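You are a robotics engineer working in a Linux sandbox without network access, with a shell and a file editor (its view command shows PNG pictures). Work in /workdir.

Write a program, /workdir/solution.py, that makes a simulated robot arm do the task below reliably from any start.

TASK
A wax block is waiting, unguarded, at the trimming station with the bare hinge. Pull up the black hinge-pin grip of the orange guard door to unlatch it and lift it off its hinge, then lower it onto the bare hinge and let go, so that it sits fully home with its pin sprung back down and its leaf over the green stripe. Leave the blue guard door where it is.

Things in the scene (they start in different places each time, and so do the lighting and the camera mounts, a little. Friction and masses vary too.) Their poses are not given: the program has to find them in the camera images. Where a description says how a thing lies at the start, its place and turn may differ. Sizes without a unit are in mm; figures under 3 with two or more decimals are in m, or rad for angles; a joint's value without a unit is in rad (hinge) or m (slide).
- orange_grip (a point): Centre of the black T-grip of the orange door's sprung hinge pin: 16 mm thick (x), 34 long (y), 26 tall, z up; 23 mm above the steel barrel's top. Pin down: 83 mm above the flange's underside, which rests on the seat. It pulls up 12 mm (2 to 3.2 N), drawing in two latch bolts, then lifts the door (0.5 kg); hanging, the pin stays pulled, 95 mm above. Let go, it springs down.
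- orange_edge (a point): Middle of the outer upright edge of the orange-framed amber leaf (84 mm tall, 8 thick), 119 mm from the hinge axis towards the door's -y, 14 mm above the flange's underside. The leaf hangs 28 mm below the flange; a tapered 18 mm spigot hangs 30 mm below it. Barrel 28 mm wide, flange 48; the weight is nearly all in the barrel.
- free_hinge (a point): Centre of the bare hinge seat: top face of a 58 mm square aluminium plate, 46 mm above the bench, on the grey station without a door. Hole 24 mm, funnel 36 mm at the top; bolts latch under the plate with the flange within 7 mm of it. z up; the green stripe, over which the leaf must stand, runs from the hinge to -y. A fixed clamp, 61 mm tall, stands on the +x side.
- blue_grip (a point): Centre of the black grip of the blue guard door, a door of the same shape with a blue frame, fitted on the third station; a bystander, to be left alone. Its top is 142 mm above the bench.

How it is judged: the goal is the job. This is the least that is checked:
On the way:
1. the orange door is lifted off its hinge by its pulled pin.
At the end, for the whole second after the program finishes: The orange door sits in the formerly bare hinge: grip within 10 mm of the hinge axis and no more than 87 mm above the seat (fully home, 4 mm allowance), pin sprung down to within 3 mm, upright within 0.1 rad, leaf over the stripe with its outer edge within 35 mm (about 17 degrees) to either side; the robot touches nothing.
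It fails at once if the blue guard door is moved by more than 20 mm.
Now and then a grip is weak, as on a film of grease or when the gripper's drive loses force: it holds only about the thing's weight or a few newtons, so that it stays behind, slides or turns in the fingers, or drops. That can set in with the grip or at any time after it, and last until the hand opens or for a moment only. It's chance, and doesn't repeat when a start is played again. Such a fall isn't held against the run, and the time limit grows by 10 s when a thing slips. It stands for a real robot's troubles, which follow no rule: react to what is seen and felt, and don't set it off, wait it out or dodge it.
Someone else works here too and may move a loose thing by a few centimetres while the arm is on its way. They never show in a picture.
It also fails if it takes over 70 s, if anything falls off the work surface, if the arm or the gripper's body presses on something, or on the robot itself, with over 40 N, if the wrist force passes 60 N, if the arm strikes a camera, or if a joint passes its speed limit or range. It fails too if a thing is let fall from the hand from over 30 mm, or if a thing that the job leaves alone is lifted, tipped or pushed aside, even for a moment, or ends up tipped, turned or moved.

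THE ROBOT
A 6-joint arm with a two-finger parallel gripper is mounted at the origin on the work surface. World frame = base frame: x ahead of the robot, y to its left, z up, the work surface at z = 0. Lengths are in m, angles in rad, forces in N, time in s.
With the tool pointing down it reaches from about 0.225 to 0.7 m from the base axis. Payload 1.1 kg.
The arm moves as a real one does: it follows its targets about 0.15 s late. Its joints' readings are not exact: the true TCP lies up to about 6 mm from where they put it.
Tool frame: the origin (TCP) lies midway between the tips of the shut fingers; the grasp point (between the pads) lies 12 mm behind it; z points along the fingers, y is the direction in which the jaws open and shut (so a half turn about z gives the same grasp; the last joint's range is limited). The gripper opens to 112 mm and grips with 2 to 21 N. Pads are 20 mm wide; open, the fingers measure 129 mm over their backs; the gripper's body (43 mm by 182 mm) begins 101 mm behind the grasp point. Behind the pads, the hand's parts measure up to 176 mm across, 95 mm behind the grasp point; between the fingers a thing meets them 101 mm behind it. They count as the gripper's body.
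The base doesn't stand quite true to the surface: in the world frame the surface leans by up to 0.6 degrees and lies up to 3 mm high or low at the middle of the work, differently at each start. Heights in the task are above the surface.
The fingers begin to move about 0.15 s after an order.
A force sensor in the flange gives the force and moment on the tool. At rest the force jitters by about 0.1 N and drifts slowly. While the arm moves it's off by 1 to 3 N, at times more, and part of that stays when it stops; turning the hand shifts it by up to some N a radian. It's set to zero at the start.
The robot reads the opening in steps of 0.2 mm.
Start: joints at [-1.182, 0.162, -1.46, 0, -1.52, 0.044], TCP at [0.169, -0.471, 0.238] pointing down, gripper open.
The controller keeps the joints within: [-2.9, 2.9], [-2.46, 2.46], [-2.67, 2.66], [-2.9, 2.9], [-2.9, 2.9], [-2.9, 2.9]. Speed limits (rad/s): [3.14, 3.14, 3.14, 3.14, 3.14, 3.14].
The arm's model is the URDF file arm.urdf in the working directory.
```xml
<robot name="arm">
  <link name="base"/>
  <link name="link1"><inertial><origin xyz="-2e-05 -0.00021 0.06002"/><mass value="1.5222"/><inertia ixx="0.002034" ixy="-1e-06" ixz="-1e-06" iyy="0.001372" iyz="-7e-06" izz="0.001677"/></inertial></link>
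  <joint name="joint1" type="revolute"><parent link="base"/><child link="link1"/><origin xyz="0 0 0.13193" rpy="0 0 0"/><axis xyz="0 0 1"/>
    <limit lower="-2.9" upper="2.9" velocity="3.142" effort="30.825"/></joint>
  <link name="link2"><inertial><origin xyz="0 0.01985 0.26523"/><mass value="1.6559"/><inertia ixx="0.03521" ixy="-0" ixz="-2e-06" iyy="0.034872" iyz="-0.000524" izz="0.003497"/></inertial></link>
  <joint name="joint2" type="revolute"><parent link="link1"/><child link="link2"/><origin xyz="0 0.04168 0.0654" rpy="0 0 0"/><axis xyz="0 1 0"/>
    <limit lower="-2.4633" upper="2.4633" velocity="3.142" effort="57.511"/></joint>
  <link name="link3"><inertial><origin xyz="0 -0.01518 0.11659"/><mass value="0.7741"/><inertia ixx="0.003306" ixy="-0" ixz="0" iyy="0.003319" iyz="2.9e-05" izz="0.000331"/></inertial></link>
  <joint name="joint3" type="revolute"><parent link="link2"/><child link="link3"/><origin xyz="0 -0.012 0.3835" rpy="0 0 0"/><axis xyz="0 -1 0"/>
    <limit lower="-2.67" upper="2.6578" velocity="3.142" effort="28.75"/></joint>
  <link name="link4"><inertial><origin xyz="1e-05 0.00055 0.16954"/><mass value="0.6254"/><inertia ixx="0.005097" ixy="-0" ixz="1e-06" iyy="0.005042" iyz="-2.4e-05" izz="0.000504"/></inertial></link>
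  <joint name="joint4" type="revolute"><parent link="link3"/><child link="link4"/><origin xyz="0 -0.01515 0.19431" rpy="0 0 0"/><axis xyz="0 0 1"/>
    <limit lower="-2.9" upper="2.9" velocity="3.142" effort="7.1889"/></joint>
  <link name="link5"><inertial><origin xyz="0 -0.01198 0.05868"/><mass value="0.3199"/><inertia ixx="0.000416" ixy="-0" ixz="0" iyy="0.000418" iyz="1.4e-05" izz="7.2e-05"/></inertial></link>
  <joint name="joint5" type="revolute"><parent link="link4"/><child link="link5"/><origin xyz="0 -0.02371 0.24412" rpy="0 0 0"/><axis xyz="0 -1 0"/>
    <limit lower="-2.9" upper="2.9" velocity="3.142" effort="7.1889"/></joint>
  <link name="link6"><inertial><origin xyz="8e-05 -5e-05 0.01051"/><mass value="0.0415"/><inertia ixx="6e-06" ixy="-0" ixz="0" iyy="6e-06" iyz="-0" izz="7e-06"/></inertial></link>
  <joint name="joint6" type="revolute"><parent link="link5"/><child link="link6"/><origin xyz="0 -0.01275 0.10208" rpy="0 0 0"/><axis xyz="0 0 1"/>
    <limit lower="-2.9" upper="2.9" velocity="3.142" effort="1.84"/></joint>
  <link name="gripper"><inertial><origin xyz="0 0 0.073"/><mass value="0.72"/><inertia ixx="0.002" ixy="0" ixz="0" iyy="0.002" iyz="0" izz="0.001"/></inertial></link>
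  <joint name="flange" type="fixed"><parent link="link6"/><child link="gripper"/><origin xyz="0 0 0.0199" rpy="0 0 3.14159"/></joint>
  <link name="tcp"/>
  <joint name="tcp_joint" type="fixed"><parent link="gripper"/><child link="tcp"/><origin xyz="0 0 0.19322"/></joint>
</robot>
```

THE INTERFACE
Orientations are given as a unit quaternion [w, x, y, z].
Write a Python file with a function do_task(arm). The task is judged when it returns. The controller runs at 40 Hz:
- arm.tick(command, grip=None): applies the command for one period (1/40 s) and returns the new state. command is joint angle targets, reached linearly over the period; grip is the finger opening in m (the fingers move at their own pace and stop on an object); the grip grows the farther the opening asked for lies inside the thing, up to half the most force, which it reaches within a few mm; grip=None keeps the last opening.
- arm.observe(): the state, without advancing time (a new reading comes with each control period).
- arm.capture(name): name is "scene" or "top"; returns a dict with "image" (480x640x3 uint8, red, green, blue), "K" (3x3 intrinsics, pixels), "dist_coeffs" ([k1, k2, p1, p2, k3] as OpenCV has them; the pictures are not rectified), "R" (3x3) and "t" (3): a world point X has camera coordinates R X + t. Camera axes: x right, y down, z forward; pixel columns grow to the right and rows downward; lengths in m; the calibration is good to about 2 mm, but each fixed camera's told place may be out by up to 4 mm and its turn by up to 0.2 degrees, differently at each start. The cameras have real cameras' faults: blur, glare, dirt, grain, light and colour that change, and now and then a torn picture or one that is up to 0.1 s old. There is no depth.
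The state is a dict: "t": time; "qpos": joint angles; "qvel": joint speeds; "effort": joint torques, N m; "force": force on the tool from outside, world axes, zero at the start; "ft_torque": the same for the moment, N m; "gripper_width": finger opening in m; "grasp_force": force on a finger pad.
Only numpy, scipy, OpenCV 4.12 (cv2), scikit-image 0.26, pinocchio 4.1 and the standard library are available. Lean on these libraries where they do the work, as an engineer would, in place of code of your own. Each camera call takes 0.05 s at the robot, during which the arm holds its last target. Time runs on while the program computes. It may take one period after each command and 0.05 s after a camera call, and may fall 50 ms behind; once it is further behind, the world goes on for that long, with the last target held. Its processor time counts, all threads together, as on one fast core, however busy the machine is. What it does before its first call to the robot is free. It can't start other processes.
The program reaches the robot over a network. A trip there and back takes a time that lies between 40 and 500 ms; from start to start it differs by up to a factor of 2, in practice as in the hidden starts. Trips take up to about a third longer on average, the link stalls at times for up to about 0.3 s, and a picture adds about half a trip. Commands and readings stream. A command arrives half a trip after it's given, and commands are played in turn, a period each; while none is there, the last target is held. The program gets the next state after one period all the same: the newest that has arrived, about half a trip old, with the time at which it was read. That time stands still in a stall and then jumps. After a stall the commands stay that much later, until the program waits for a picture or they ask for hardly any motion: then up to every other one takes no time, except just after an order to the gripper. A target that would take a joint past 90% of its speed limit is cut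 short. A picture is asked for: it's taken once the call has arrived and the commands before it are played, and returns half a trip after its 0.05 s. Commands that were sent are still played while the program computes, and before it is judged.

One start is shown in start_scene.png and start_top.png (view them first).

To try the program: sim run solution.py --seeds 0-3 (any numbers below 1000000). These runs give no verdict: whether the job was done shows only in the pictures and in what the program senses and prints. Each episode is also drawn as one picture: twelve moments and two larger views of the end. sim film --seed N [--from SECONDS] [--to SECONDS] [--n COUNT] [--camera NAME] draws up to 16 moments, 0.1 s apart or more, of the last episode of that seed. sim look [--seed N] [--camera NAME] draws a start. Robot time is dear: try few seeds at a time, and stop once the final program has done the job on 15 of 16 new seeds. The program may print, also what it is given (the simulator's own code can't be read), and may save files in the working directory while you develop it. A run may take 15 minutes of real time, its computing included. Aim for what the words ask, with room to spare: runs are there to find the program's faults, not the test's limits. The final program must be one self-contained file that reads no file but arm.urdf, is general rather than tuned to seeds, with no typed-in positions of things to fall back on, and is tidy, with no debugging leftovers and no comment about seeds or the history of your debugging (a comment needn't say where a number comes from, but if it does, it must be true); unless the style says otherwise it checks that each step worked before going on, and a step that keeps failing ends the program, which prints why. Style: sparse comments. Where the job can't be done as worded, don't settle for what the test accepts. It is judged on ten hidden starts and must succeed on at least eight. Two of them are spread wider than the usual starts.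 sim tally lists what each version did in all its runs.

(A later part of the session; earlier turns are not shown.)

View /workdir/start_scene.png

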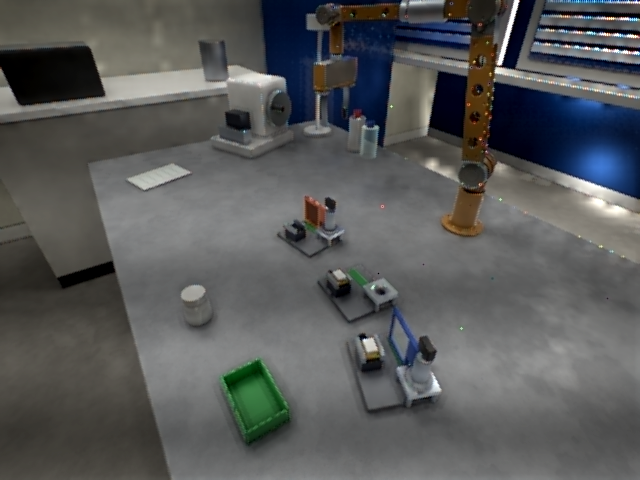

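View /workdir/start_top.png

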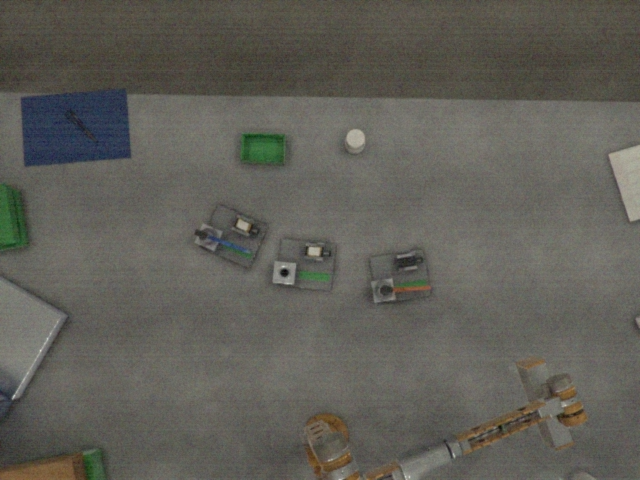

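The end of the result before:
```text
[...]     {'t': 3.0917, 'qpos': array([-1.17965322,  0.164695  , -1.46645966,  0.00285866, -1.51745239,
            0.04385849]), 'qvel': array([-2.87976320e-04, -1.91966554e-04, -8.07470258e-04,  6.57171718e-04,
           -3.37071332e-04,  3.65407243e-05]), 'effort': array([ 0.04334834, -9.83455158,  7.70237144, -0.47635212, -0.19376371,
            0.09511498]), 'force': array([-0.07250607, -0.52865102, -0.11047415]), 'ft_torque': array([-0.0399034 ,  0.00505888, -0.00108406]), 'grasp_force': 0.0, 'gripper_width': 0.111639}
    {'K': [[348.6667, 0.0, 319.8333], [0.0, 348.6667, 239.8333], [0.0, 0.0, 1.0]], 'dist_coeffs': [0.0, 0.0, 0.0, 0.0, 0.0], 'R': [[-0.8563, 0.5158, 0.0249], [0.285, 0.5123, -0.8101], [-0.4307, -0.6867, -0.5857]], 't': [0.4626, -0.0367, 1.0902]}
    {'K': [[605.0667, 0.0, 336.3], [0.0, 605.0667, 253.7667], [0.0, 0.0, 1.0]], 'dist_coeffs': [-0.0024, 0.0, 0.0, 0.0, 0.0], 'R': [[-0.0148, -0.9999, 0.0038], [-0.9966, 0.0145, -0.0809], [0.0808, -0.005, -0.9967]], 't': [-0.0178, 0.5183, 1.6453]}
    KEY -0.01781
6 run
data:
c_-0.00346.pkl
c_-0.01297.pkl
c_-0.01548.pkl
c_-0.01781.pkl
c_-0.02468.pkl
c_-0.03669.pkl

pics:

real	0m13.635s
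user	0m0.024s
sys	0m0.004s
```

```bash
cd /workdir; i=0; for k in -0.02468 -0.00346 -0.03669 -0.01297 -0.01548 -0.01781; do mv data/c_$k.pkl data/s$i.pkl; i=$((i+1)); done
cat > v.py <<'E'
import pickle,numpy as np,cv2
rows=[];rs=[]
for i in range(6):
    d=pickle.load(open(f'data/s{i}.pkl','rb'))
    m={n:np.mean([c['image'] for c in d[n]],0).astype(np.uint8)[...,::-1] for n in d}
    rows.append(np.hstack([m['top'],m['scene']]))
    if i<2:
        cv2.imwrite(f'pics/z{i}.png',np.vstack([cv2.resize(m['top'][170:330,170:470],None,fx=5,fy=5,interpolation=cv2.INTER_CUBIC),cv2.resize(m['scene'][180:430,200:500],None,fx=5,fy=5,interpolation=cv2.INTER_CUBIC)]))
cv2.imwrite('pics/a.png',np.vstack(rows[:3]));cv2.imwrite('pics/b.png',np.vstack(rows[3:]))
E
python3 v.py; sim look --seed 0; ls pics
```

View /workdir/pics/a.png

View /workdir/pics/b.png

View /workdir/pics/z0.png

```text
picture: /workdir/pics/look_1.png
a.png
b.png
look_1.png
z0.png
z1.png
```

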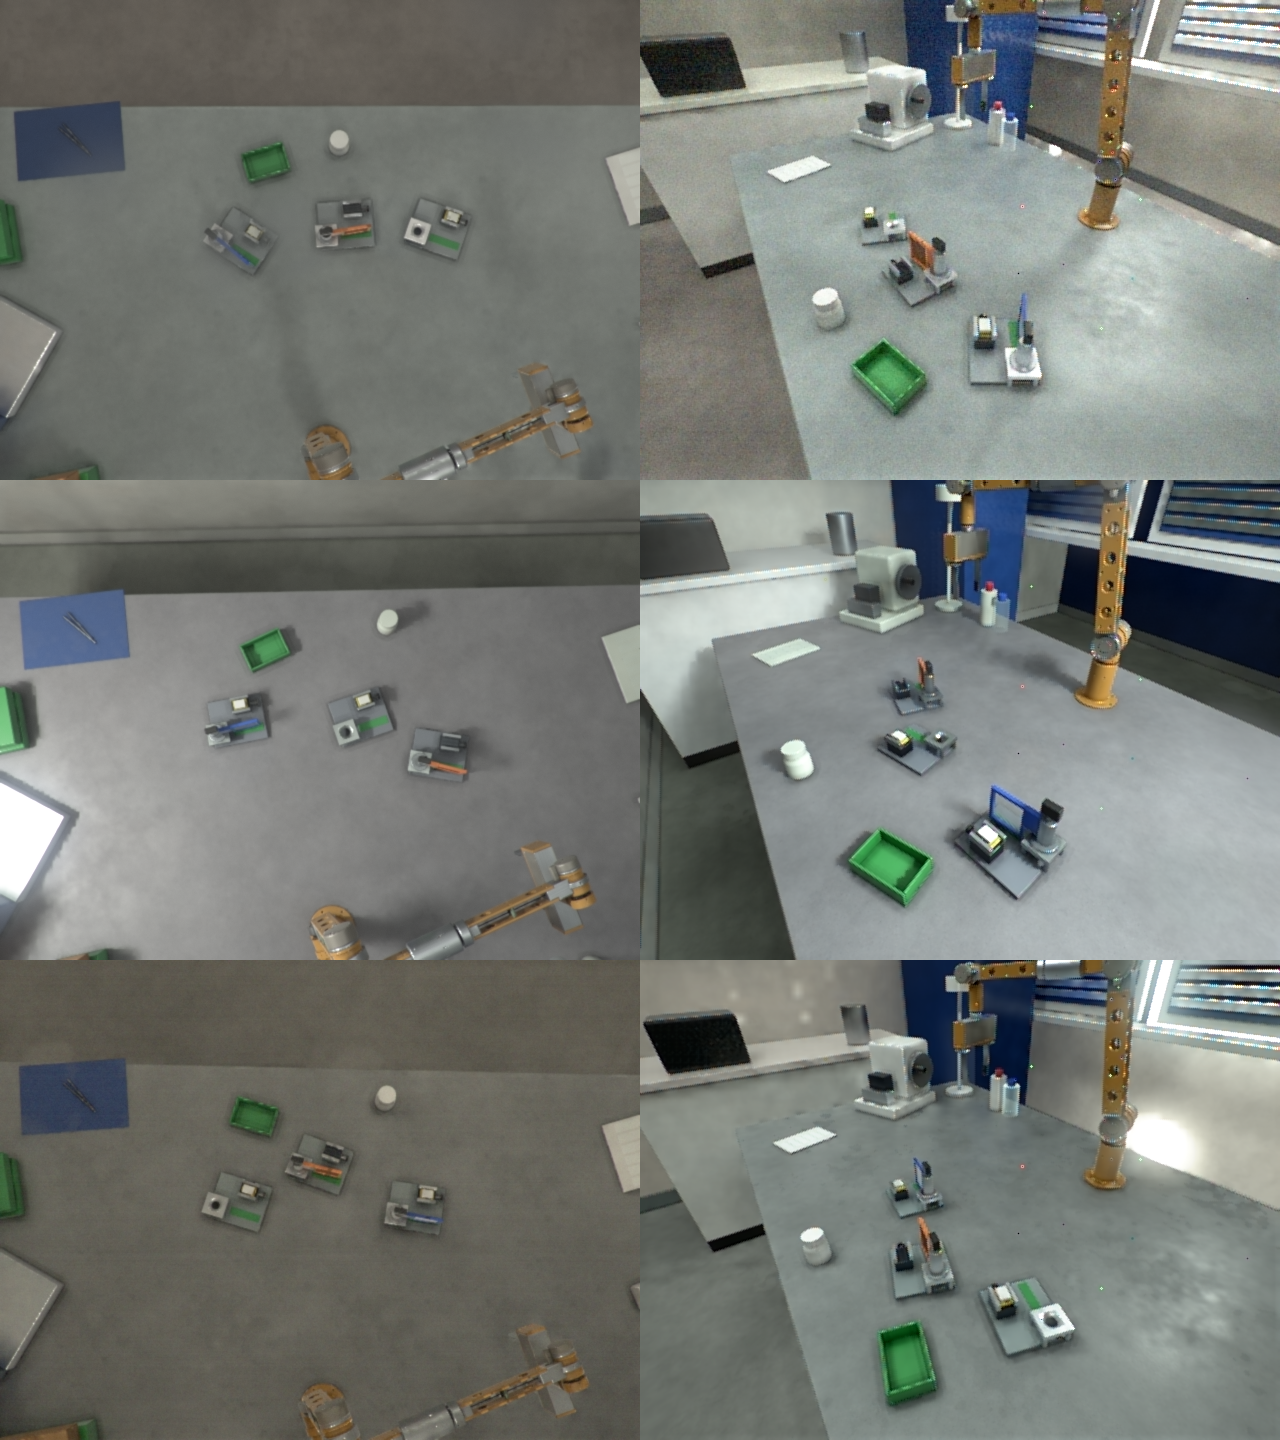

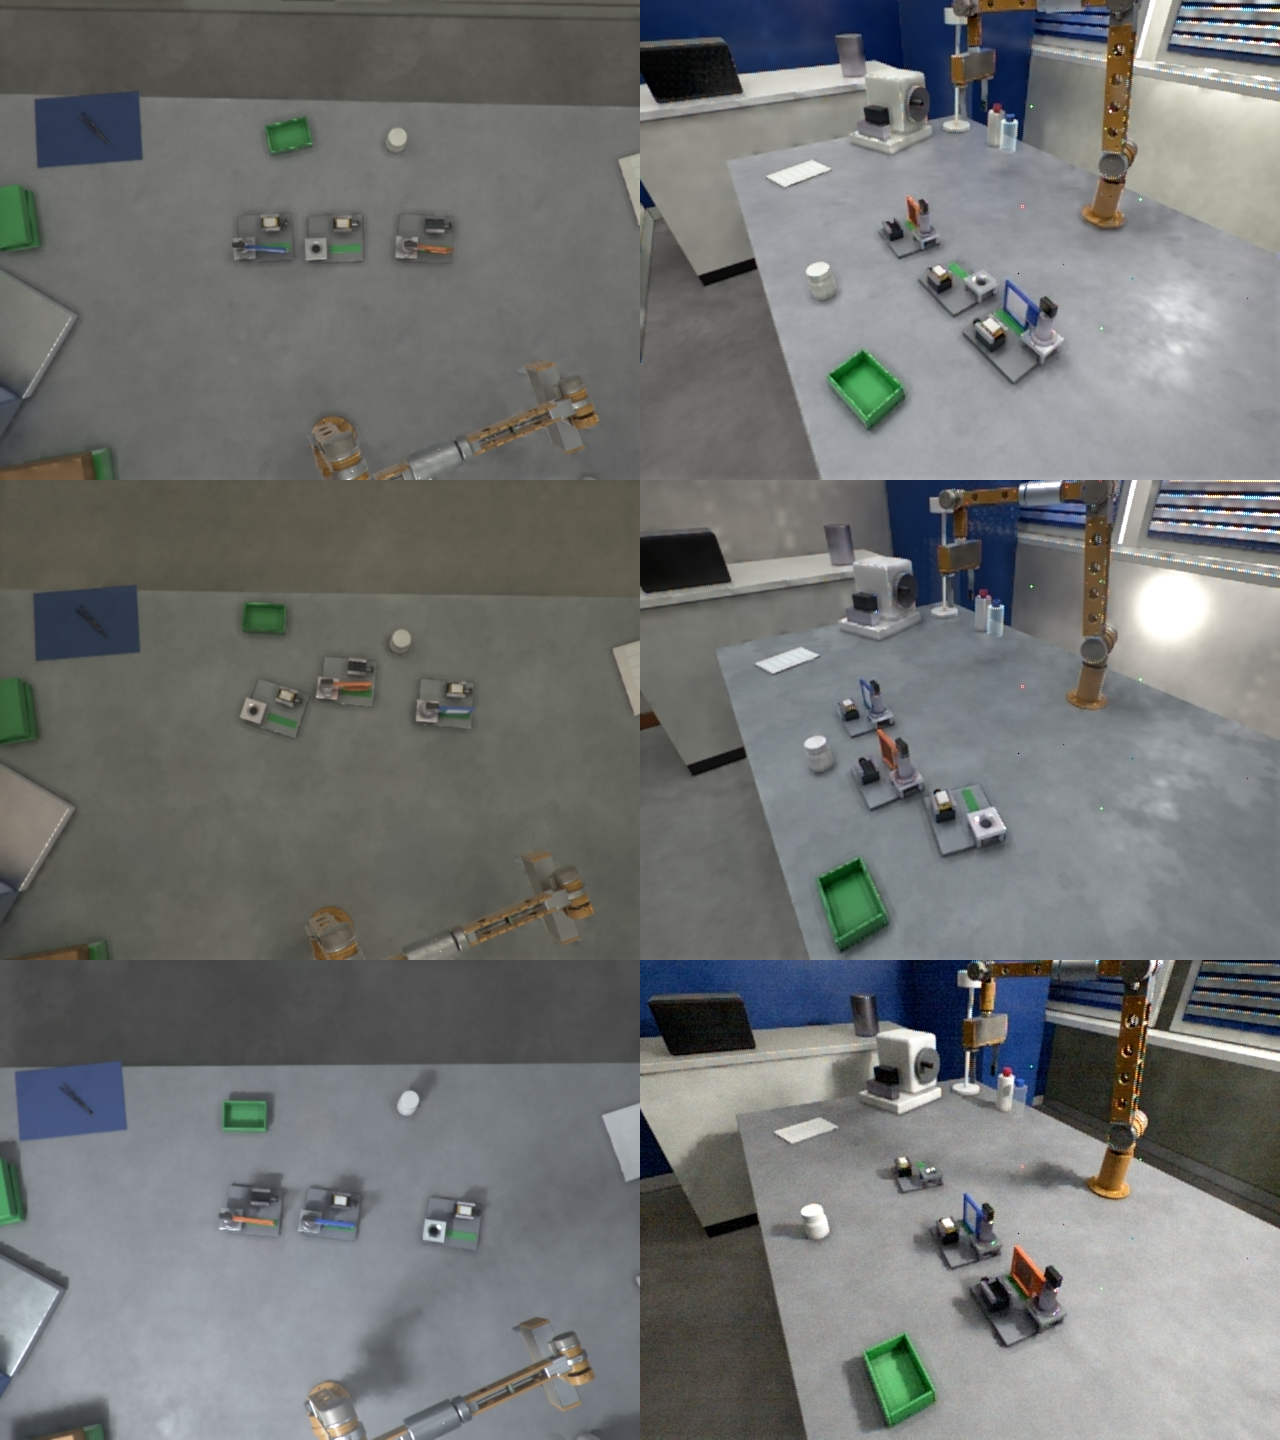

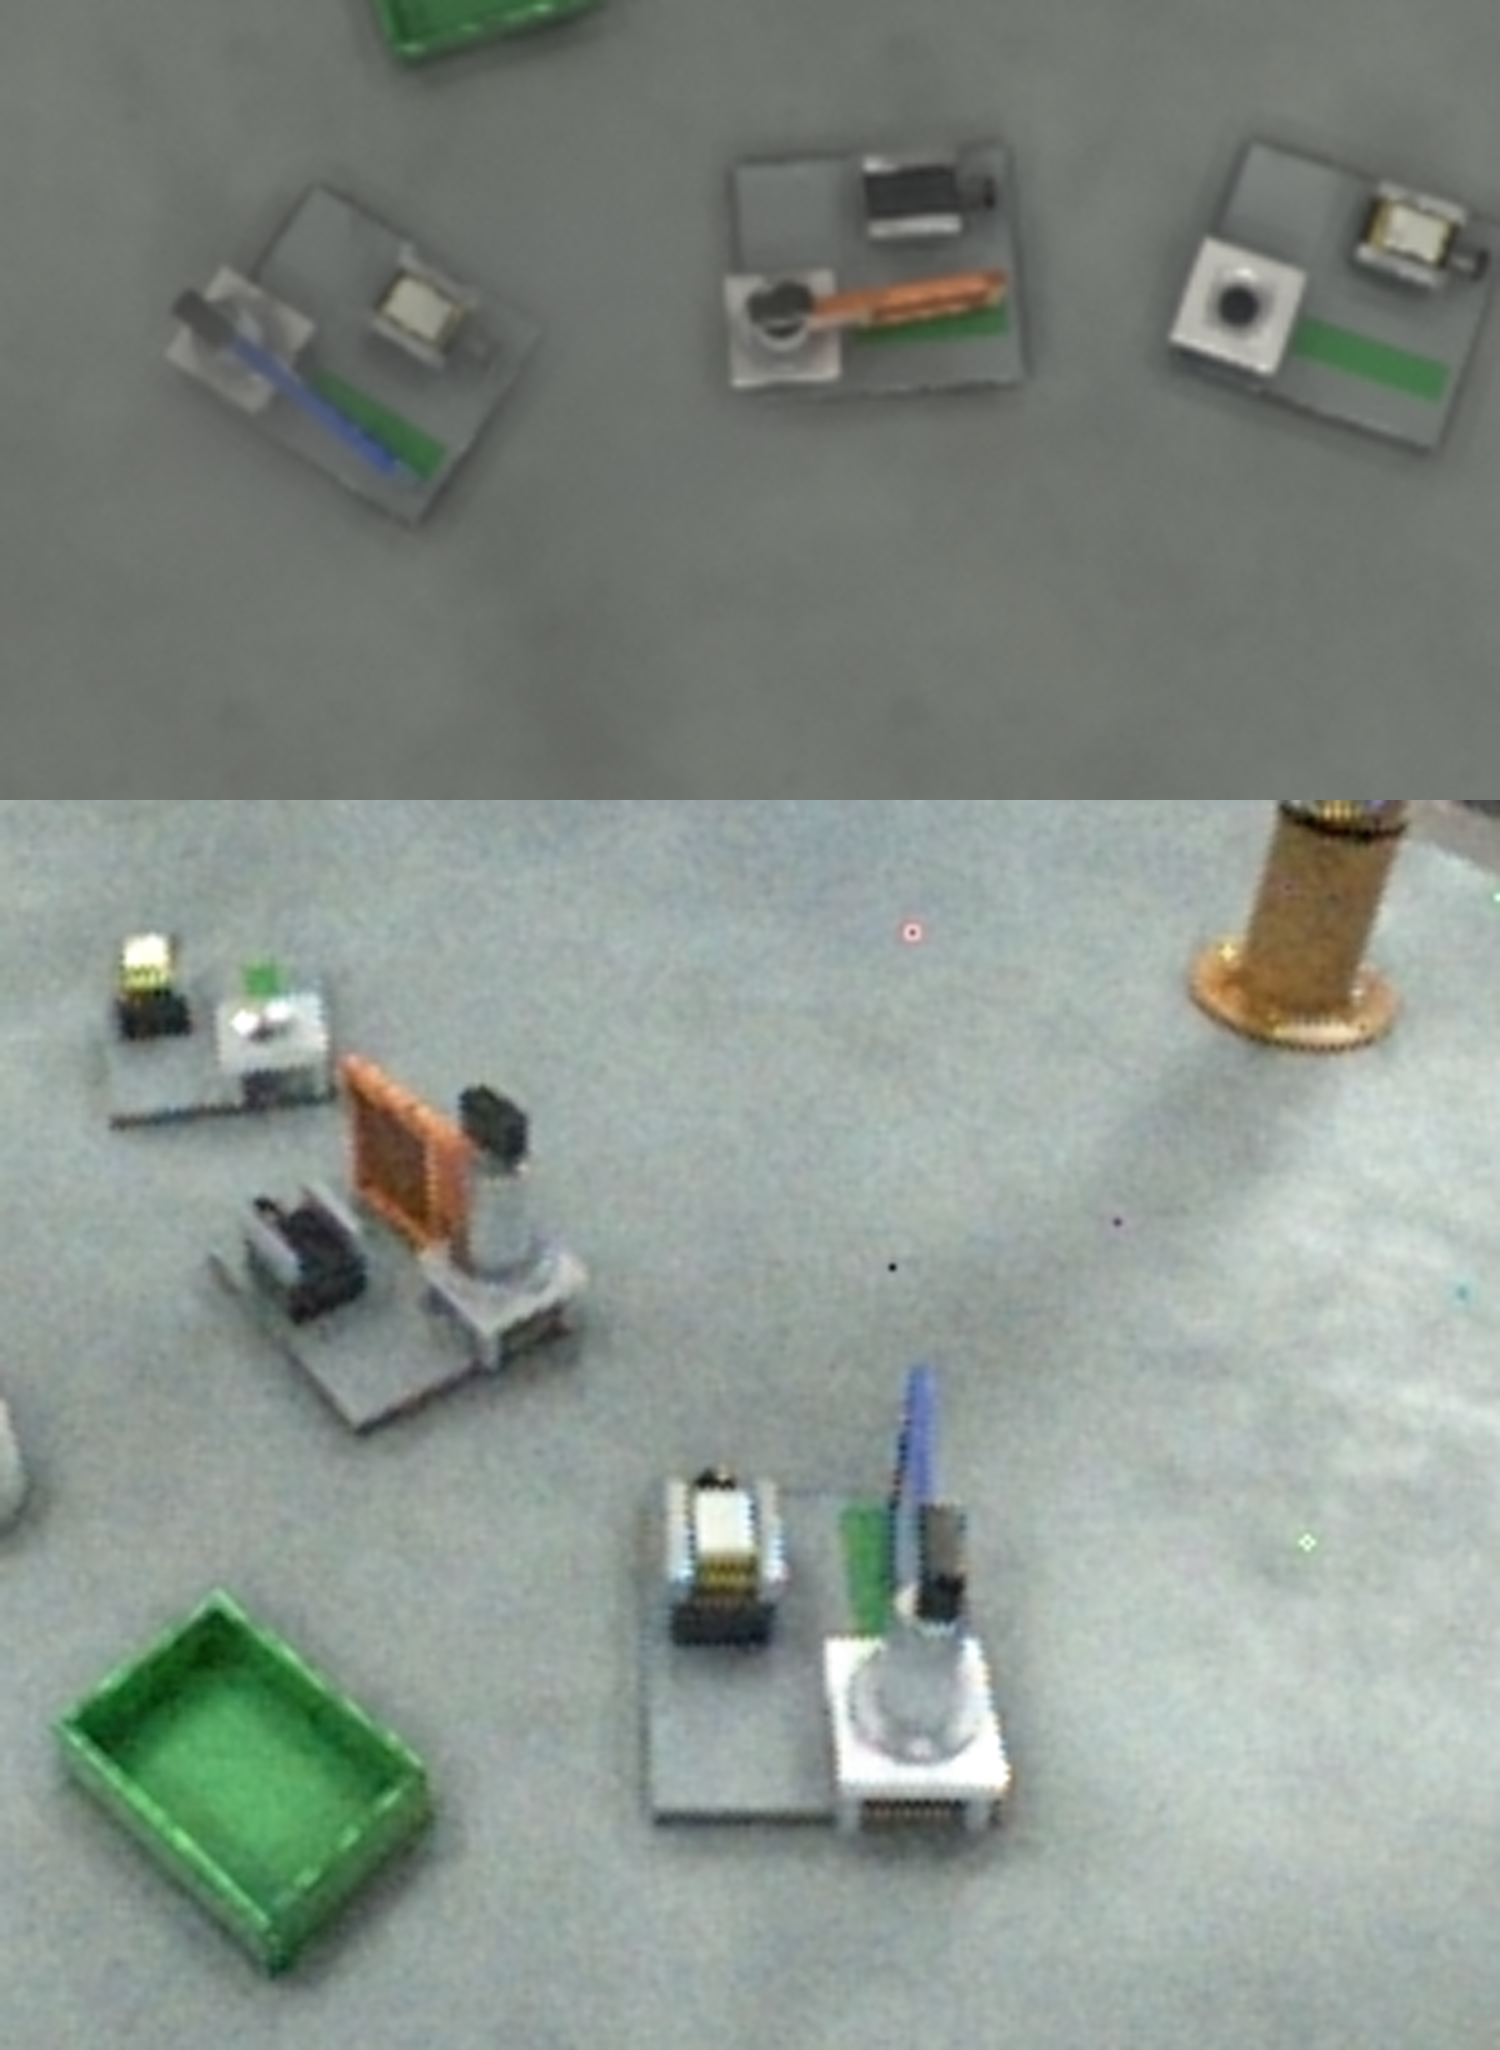

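View /workdir/pics/look_1.png

View /workdir/pics/z1.png

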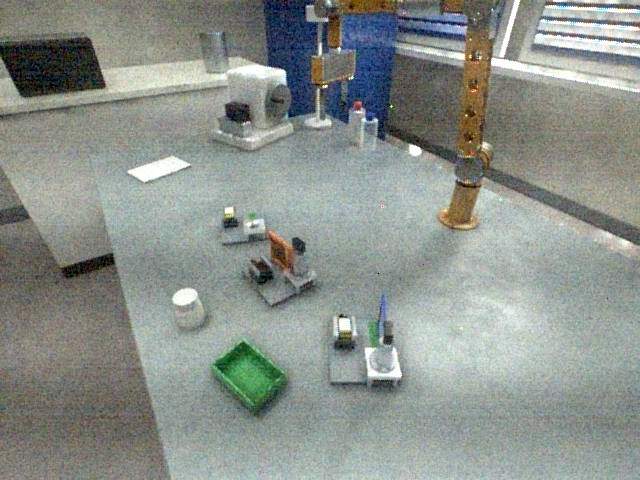

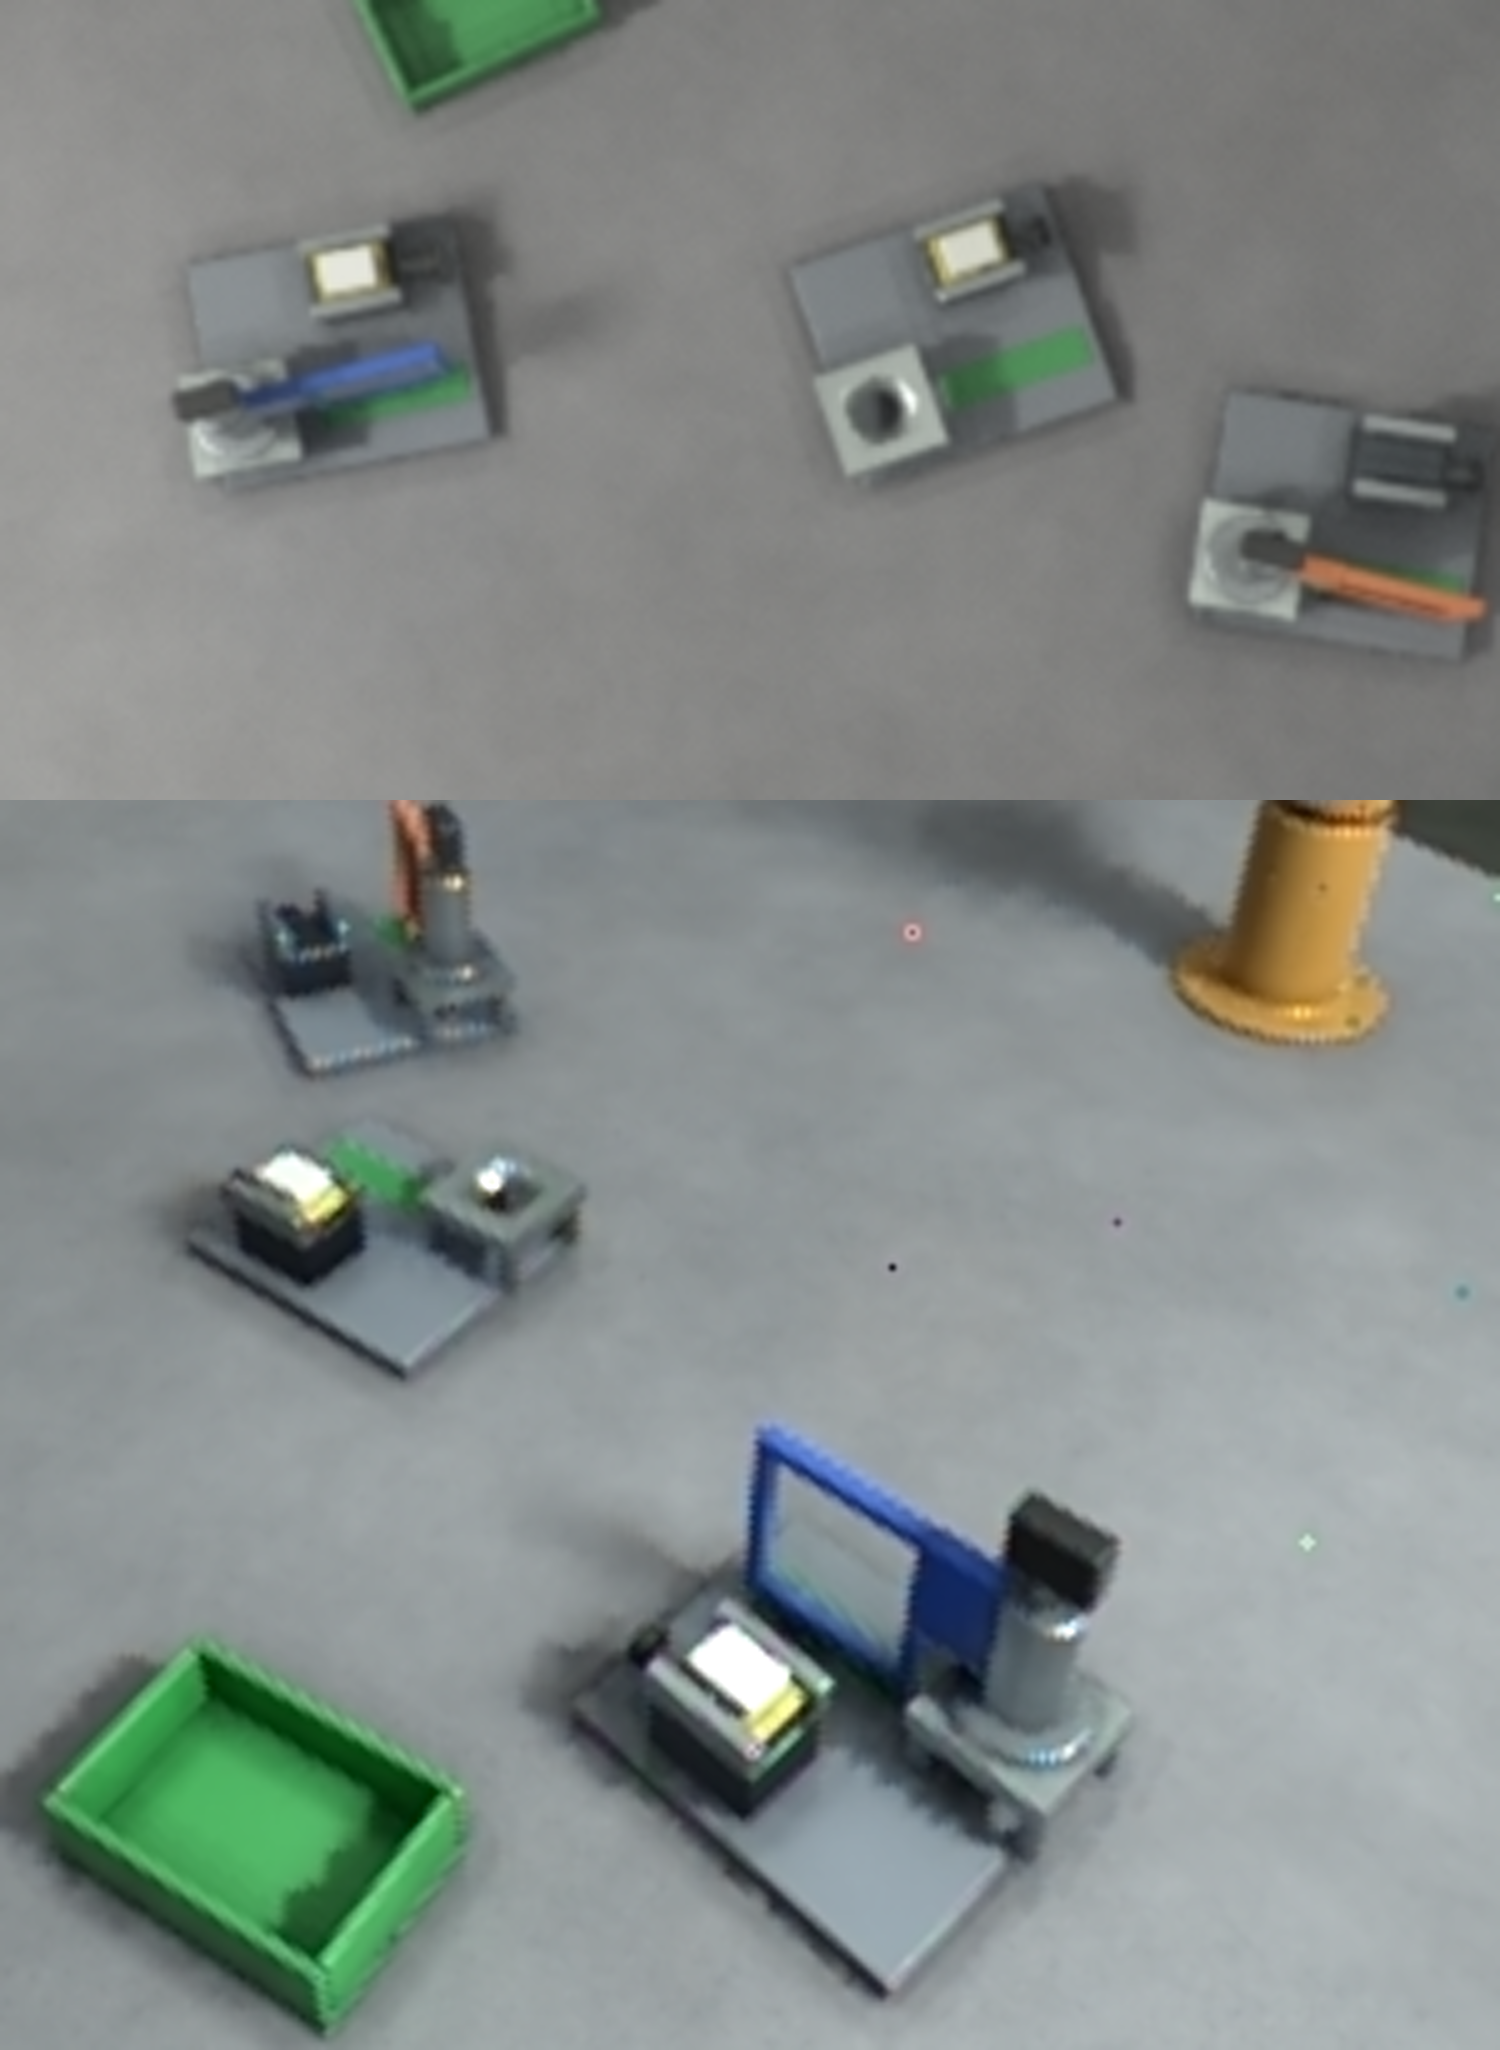

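```bash
cd /workdir; cat > vis.py <<'E'
import cv2
import numpy as np
from scipy.spatial.transform import Rotation
cv2.setNumThreads(1)
MM=1e-3
def rot_z(a):
    return Rotation.from_rotvec([0,0,a]).as_matrix()
def pose(p, R):
    T=np.eye(4); T[:3,:3]=R; T[:3,3]=p; return T
def apply(T,p):
    return np.asarray(p)@T[:3,:3].T+T[:3,3]

class View:
    def __init__(self, shots):
        stack=np.array([s['image'] for s in shots],np.float32)
        self.image=stack.mean(0)
        s=shots[0]
        self.K,self.dist,self.R,self.t=(np.array(s[k],float) for k in ('K','dist_coeffs','R','t'))
        self.eye=-self.R.T@self.t
    def project(self,p):
        c=np.asarray(p)@self.R.T+self.t
        n=c[...,:2]/c[...,2:]
        n=n*(1+self.dist[0]*(n*n).sum(-1,keepdims=True))
        return n*np.diag(self.K)[:2]+self.K[:2,2]
    def on_plane(self,px,z):
        n=cv2.undistortPoints(np.array(px,float).reshape(-1,1,2),self.K,self.dist)[:,0]
        d=np.c_[n,np.ones(len(n))]@self.R
        return self.eye+d*((z-self.eye[2])/d[:,2:])

def prism(name,outline,z0,z1,groups=4):
    n=len(outline)
    lo,hi=(np.c_[outline,np.full(n,z)]*MM for z in (z0,z1))
    faces=[((name,'top'),hi)]
    if z1>z0:
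        faces.append(((name,'bottom'),lo[::-1]))
        faces+=[((name,i*groups//n),np.array([lo[i],lo[(i+1)%n],hi[(i+1)%n],hi[i]])) for i in range(n)]
    return faces
def box(name,x0,x1,y0,y1,z0,z1):
    return prism(name,[(x0,y0),(x1,y0),(x1,y1),(x0,y1)],z0,z1)
def disc(name,r,z0,z1):
    a=np.arange(12)*np.pi/6
    return prism(name,1.02*r*np.c_[np.cos(a),np.sin(a)],z0,z1)
class Model:
    def __init__(s,solids,layered=False):
        faces=[(i,l,v) for i,so in enumerate(solids) for l,v in so]
        s.labels=[f[1] for f in faces]
        s.solid=np.array([f[0] for f in faces])
        s.points=np.vstack([f[2] for f in faces])
        s.start=np.cumsum([0]+[len(f[2]) for f in faces])
        s.normals=np.array([np.cross(v[1]-v[0],v[2]-v[1]) for _,_,v in faces])
        s.centres=np.array([np.vstack([v for _,v in so]).mean(0) for so in solids])
        s.layered=layered
    def faces(s,view,T):
        eye=(view.eye-T[:3,3])@T[:3,:3]
        px=view.project(apply(T,s.points))
        front=np.flatnonzero(((eye-s.points[s.start[:-1]])*s.normals).sum(1)>0)
        if not s.layered:
            front=front[np.argsort(-np.linalg.norm(s.centres-eye,axis=1)[s.solid[front]])]
        return [(s.labels[i],px[s.start[i]:s.start[i+1]]) for i in front]
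G=dict(bx0=-30,bx1=95,by0=-125,by1=29,bz=8,sw=10,sy0=-120,sy1=-32,pz=38,cx=70,cy=-70,cw=19,cl=24,cz=40,jw=13,jo=21,jl=24,jz=56,ww=11,wl=16,wz=61,yw=14,yl=20,yz=54,ky=-112,kz=40,kr=7,leg=21,lego=28,
 ly=36,fr=8,fz=6,nz=10)
def station(g,wax):
    g=type('g',(),g); cx,cy=g.cx,g.cy
    s=[box('base',g.bx0,g.bx1,g.by0,g.by1,0,g.bz),box('stripe',-g.sw,g.sw,g.sy0,g.sy1,g.bz,g.bz),box('shade',-27,27,-27,27,g.bz,g.bz)]
    s+=[box('leg',*sorted([a*g.leg,a*g.lego]),*sorted([b*g.leg,b*g.lego]),g.bz,g.pz) for a in(-1,1) for b in(-1,1)]
    s+=[box('seat',-29,29,-29,29,g.pz,46),disc('funnel',18,46,46),disc('hole',12,42,42)]
    s+=[box('knob',cx-g.kr,cx+g.kr,g.ky,cy-g.cl,g.kz-g.kr,g.kz+g.kr),box('clamp',cx-g.cw,cx+g.cw,cy-g.cl,cy+g.cl,g.bz,g.cz),box('jaw',cx-g.jo,cx-g.jw,cy-g.jl,cy+g.jl,g.cz,g.jz)]
    if wax: s+=[box('cassette',cx-g.yw,cx+g.yw,cy-g.yl,cy+g.yl,g.cz,g.yz),box('wax',cx-g.ww,cx+g.ww,cy-g.wl,cy+g.wl,g.yz,g.wz)]
    s+=[box('jaw',cx+g.jw,cx+g.jo,cy-g.jl,cy+g.jl,g.cz,g.jz)]
    return Model(s,True)
def door(g):
    g=type('g',(),g)
    return Model([disc('flange',24,0,g.fz),box('pane',-1,1,-119+g.fr,-g.ly-g.fr,-28+g.fr,56-g.fr),box('frame',-4,4,-119,-g.ly,-28,-28+g.fr),box('frame',-4,4,-119,-119+g.fr,-28,56),box('frame',-4,4,-g.ly-g.fr,-g.ly,-28,56),box('frame',-4,4,-g.ly,-14,g.nz,56),box('frame',-4,4,-119,-g.ly,56-g.fr,56),disc('barrel',14,g.fz,60),disc('pin',4,60,70),box('grip',-8,8,-17,17,70,96)])
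SS=4
class Patch:
    def __init__(s,view,parts,margin=5,blur=0.8):
        s.view=view; s.blur=blur
        px=np.vstack([view.project(apply(T,m.points)) for m,T in parts])
        s.lo=np.maximum(px.min(0).astype(int)-margin,0); hi=np.minimum(px.max(0).astype(int)+margin+1,[640,480])
        s.img=view.image[s.lo[1]:hi[1],s.lo[0]:hi[0]]
        s.h,s.w=s.img.shape[:2]
        m=np.zeros((s.h,s.w),np.uint8); cv2.fillConvexPoly(m,cv2.convexHull((px-s.lo).astype(np.int32)),1)
        s.mask=cv2.dilate(m,np.ones((2*margin+1,)*2,np.uint8))>0
        s.data=cv2.GaussianBlur(np.sqrt(s.img+10),(0,0),0.6)[s.mask]
        yy,xx=np.mgrid[:s.h*SS,:s.w*SS]; s.cell=((yy//SS)*s.w+xx//SS).ravel()
        yy,xx=np.nonzero(s.mask); s.ramp=np.c_[xx/s.w-.5,yy/s.h-.5].astype(np.float32)
    def residual(s,parts):
        lab=np.zeros((s.h*SS,s.w*SS),np.uint8); ids={None:0}
        for m,T in parts:
            for l,px in m.faces(s.view,T):
                cv2.fillConvexPoly(lab,(((px-s.lo+.5)*SS-.5)*16).round().astype(np.int32),ids.setdefault(l,len(ids)),shift=4)
        n=len(ids)
        A=np.bincount(s.cell*n+lab.ravel(),minlength=s.h*s.w*n).astype(np.float32).reshape(s.h,s.w,n)/SS**2
        A=np.hstack([cv2.GaussianBlur(A,(5,5),s.blur)[s.mask],s.ramp])
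        mean=s.data.mean(0)
        c=np.linalg.solve(A.T@A+.05*np.eye(n+2,dtype=np.float32),A.T@(s.data-mean))
        s.fit=A@c+mean; s.col={l:c[i]+mean for l,i in ids.items()}
        r=s.data-s.fit
        return (r/(1+(r*r).sum(1,keepdims=True)/3)**.25).ravel()
    def show(s,k=6):
        f=s.img.copy(); f[s.mask]=s.fit**2-10
        return cv2.resize(np.clip(np.hstack([s.img,f]),0,255).astype(np.uint8)[...,::-1],None,fx=k,fy=k,interpolation=cv2.INTER_CUBIC)
def gn(f,x,step,its=8):
    x=np.array(x,float); r=f(x); step=np.array(step)
    for _ in range(its):
        J=np.array([(f(x+d)-f(x-d))/2 for d in np.diag(step)]).T
        d=-np.linalg.solve(J.T@J+1e-1*np.eye(len(x)),J.T@r)
        best=None
        for a in (1,2,4):
            r2=f(x+a*d*step)
            if r2@r2<r@r: best=a; r=r2
            else: break
        if best is None: break
        x=x+best*d*step
        if abs(d*best).max()<.05: break
    return x,r@r
E
cat > fitg.py <<'E'
import os; os.environ['OMP_NUM_THREADS']='1'; os.environ['OPENBLAS_NUM_THREADS']='1'
from vis import *
import pickle,time
from multiprocessing import Pool
H={0:[((418,231),(458,245),0),((326,236),(371,234),1),((218,238),(257,264),2)],1:[((346,251),(388,239),0),((420,282),(463,287),1),((218,254),(264,246),2)],2:[((216,245),(259,258),0),((299,207),(341,221),1),((398,255),(440,261),2)],3:[((316,249),(360,249),0),((407,249),(450,251),1),((244,249),(290,248),2)],4:[((253,230),(296,245),0),((327,208),(372,213),1),((427,232),(470,234),2)],5:[((434,271),(476,277),0),((231,260),(277,264),1),((311,261),(355,267),2)]}
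items=[]
for i,hs in H.items():
    d=pickle.load(open(f'data/s{i}.pkl','rb')); V={n:View(d[n]) for n in d}
    for a,b,k in hs:
        p=V['top'].on_plane([a],.046)[0]; e=V['top'].on_plane([b],.008)[0]-p; yaw=np.arctan2(e[0],-e[1])
        for n in V: items.append([i,k,n,V[n],np.array([p[0],p[1],yaw]+[yaw]*(k>0))])
def models(g): return station(g,1),station(g,0),door(g)
def parts(M,k,x):
    return [(M[k==1],pose([x[0],x[1],0],rot_z(x[2])))]+([(M[2],pose([x[0],x[1],.046],rot_z(x[3])))] if k else [])
g=dict(G)
for rnd in range(4):
    M=models(g); P=[]; t=time.time()
    for it in items:
        i,k,n,v,x=it; p=Patch(v,parts(M,k,x),blur=1.0); P.append(p)
        it[4],c=gn(lambda x:p.residual(parts(M,k,x)),x,[.001,.001,.02,.02][:len(x)])
    print('t',(time.time()-t)/len(items))
    if rnd==3: break
    def f(z):
        M=models(dict(zip(g,z))); return np.concatenate([p.residual(parts(M,it[1],it[4])) for p,it in zip(P,items)])
    z,c=gn(f,list(g.values()),np.ones(len(g)),3); g=dict(zip(g,z.round(1).tolist())); print(c,g)
for a,b in zip(items[::2],items[1::2]): print(a[:2],b[4].round(3),((a[4]-b[4])*1000).round(1))
ims=[]
for p,it in list(zip(P,items))[:12]:
    p.residual(parts(M,it[1],it[4])); ims.append(cv2.resize(p.show(),(700,330)))
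cv2.imwrite('pics/a.png',np.vstack([np.hstack(ims[i:i+2]) for i in range(0,12,2)]))
E
time python3 fitg.py
```

View /workdir/pics/a.png

```text
t 0.08307884136835735
154460.52 {'bx0': -34.3, 'bx1': 96.4, 'by0': -127.3, 'by1': 27.1, 'bz': 10.8, 'sw': 13.1, 'sy0': -119.5, 'sy1': -30.0, 'pz': 35.4, 'cx': 68.8, 'cy': -70.2, 'cw': 21.1, 'cl': 25.6, 'cz': 42.2, 'jw': 14.6, 'jo': 22.7, 'jl': 25.5, 'jz': 56.0, 'ww': 10.6, 'wl': 15.4, 'wz': 61.4, 'yw': 13.9, 'yl': 21.0, 'yz': 50.7, 'ky': -116.4, 'kz': 34.1, 'kr': 9.7, 'leg': 18.6, 'lego': 30.5, 'ly': 38.0, 'fr': 7.5, 'fz': 10.0, 'nz': 5.5}
t 0.04213005966610379
152464.84 {'bx0': -34.9, 'bx1': 96.3, 'by0': -128.6, 'by1': 25.9, 'bz': 11.1, 'sw': 13.1, 'sy0': -119.8, 'sy1': -25.6, 'pz': 35.5, 'cx': 68.2, 'cy': -70.3, 'cw': 21.5, 'cl': 24.9, 'cz': 42.2, 'jw': 14.3, 'jo': 22.6, 'jl': 24.5, 'jz': 56.1, 'ww': 11.1, 'wl': 15.4, 'wz': 61.3, 'yw': 13.9, 'yl': 21.0, 'yz': 48.7, 'ky': -121.1, 'kz': 24.2, 'kr': 10.6, 'leg': 18.6, 'lego': 30.4, 'ly': 38.3, 'fr': 7.3, 'fz': 9.3, 'nz': 5.9}
t 0.03701296779844496
149279.7 {'bx0': -35.3, 'bx1': 96.2, 'by0': -129.4, 'by1': 25.5, 'bz': 11.8, 'sw': 13.0, 'sy0': -120.3, 'sy1': 11.9, 'pz': 35.3, 'cx': 67.9, 'cy': -70.7, 'cw': 21.4, 'cl': 25.0, 'cz': 42.4, 'jw': 14.4, 'jo': 22.9, 'jl': 24.9, 'jz': 56.5, 'ww': 11.0, 'wl': 15.6, 'wz': 60.5, 'yw': 14.5, 'yl': 20.5, 'yz': 47.9, 'ky': -125.3, 'kz': 13.9, 'kr': 13.8, 'leg': 18.7, 'lego': 30.4, 'ly': 38.3, 'fr': 7.4, 'fz': 9.3, 'nz': 6.0}
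t 0.02891759739981757
[0, 0] [ 0.588 -0.248 -0.358] [-9.6 -7.1 12.4]
[0, 1] [ 0.579 -0.001  0.078  0.169] [ -9.1  -7.5 -27.7 -20.1]
[0, 2] [ 0.574  0.291 -0.634 -0.716] [-12.5  -6.1  36.2  19.4]
[1, 0] [ 0.53  -0.039  0.303] [ 8.4 -5.9 -5. ]
[1, 1] [ 0.445 -0.238 -0.206 -0.258] [  9.7  -2.7 -17.2 -35.9]
[1, 2] [0.534 0.305 0.177 0.221] [ 7.2 -2.4 -8.2  5.5]
[2, 0] [ 0.549  0.303 -0.316] [-4.9  3.5  3.4]
[2, 1] [ 0.661  0.076 -0.343 -0.188] [ -2.2   6.7 -37.7 -37.2]
[2, 2] [ 0.533 -0.192 -0.168 -0.15 ] [ -2.1  10.8   0.1 -43.4]
[3, 0] [0.52  0.054 0.019] [2.4 7.7 0.5]
[3, 1] [ 0.527 -0.192 -0.039 -0.058] [  6.4   8.  -44.1 -32.9]
[3, 2] [ 0.516  0.25   0.057 -0.02 ] [  2.4   6.5  -3.3 -37.8]
[4, 0] [ 0.592  0.221 -0.313] [ 1.6  1.  -2.7]
[4, 1] [ 0.659  0.016 -0.088  0.044] [  4.4   1.8 -32.7 -35.1]
[4, 2] [ 0.599 -0.256 -0.095  0.009] [  3.7  -4.4  10.  -53.7]
[5, 0] [ 0.466 -0.288 -0.17 ] [ 10.3  -0.5 -25. ]
[5, 1] [ 0.509  0.257 -0.091 -0.143] [ -0.    1.5 -14.8  -1. ]
[5, 2] [ 0.496  0.044 -0.142 -0.087] [  6.2   1.3 -27.3 -79.2]

real	0m48.941s
user	0m48.299s
sys	0m0.624s
```

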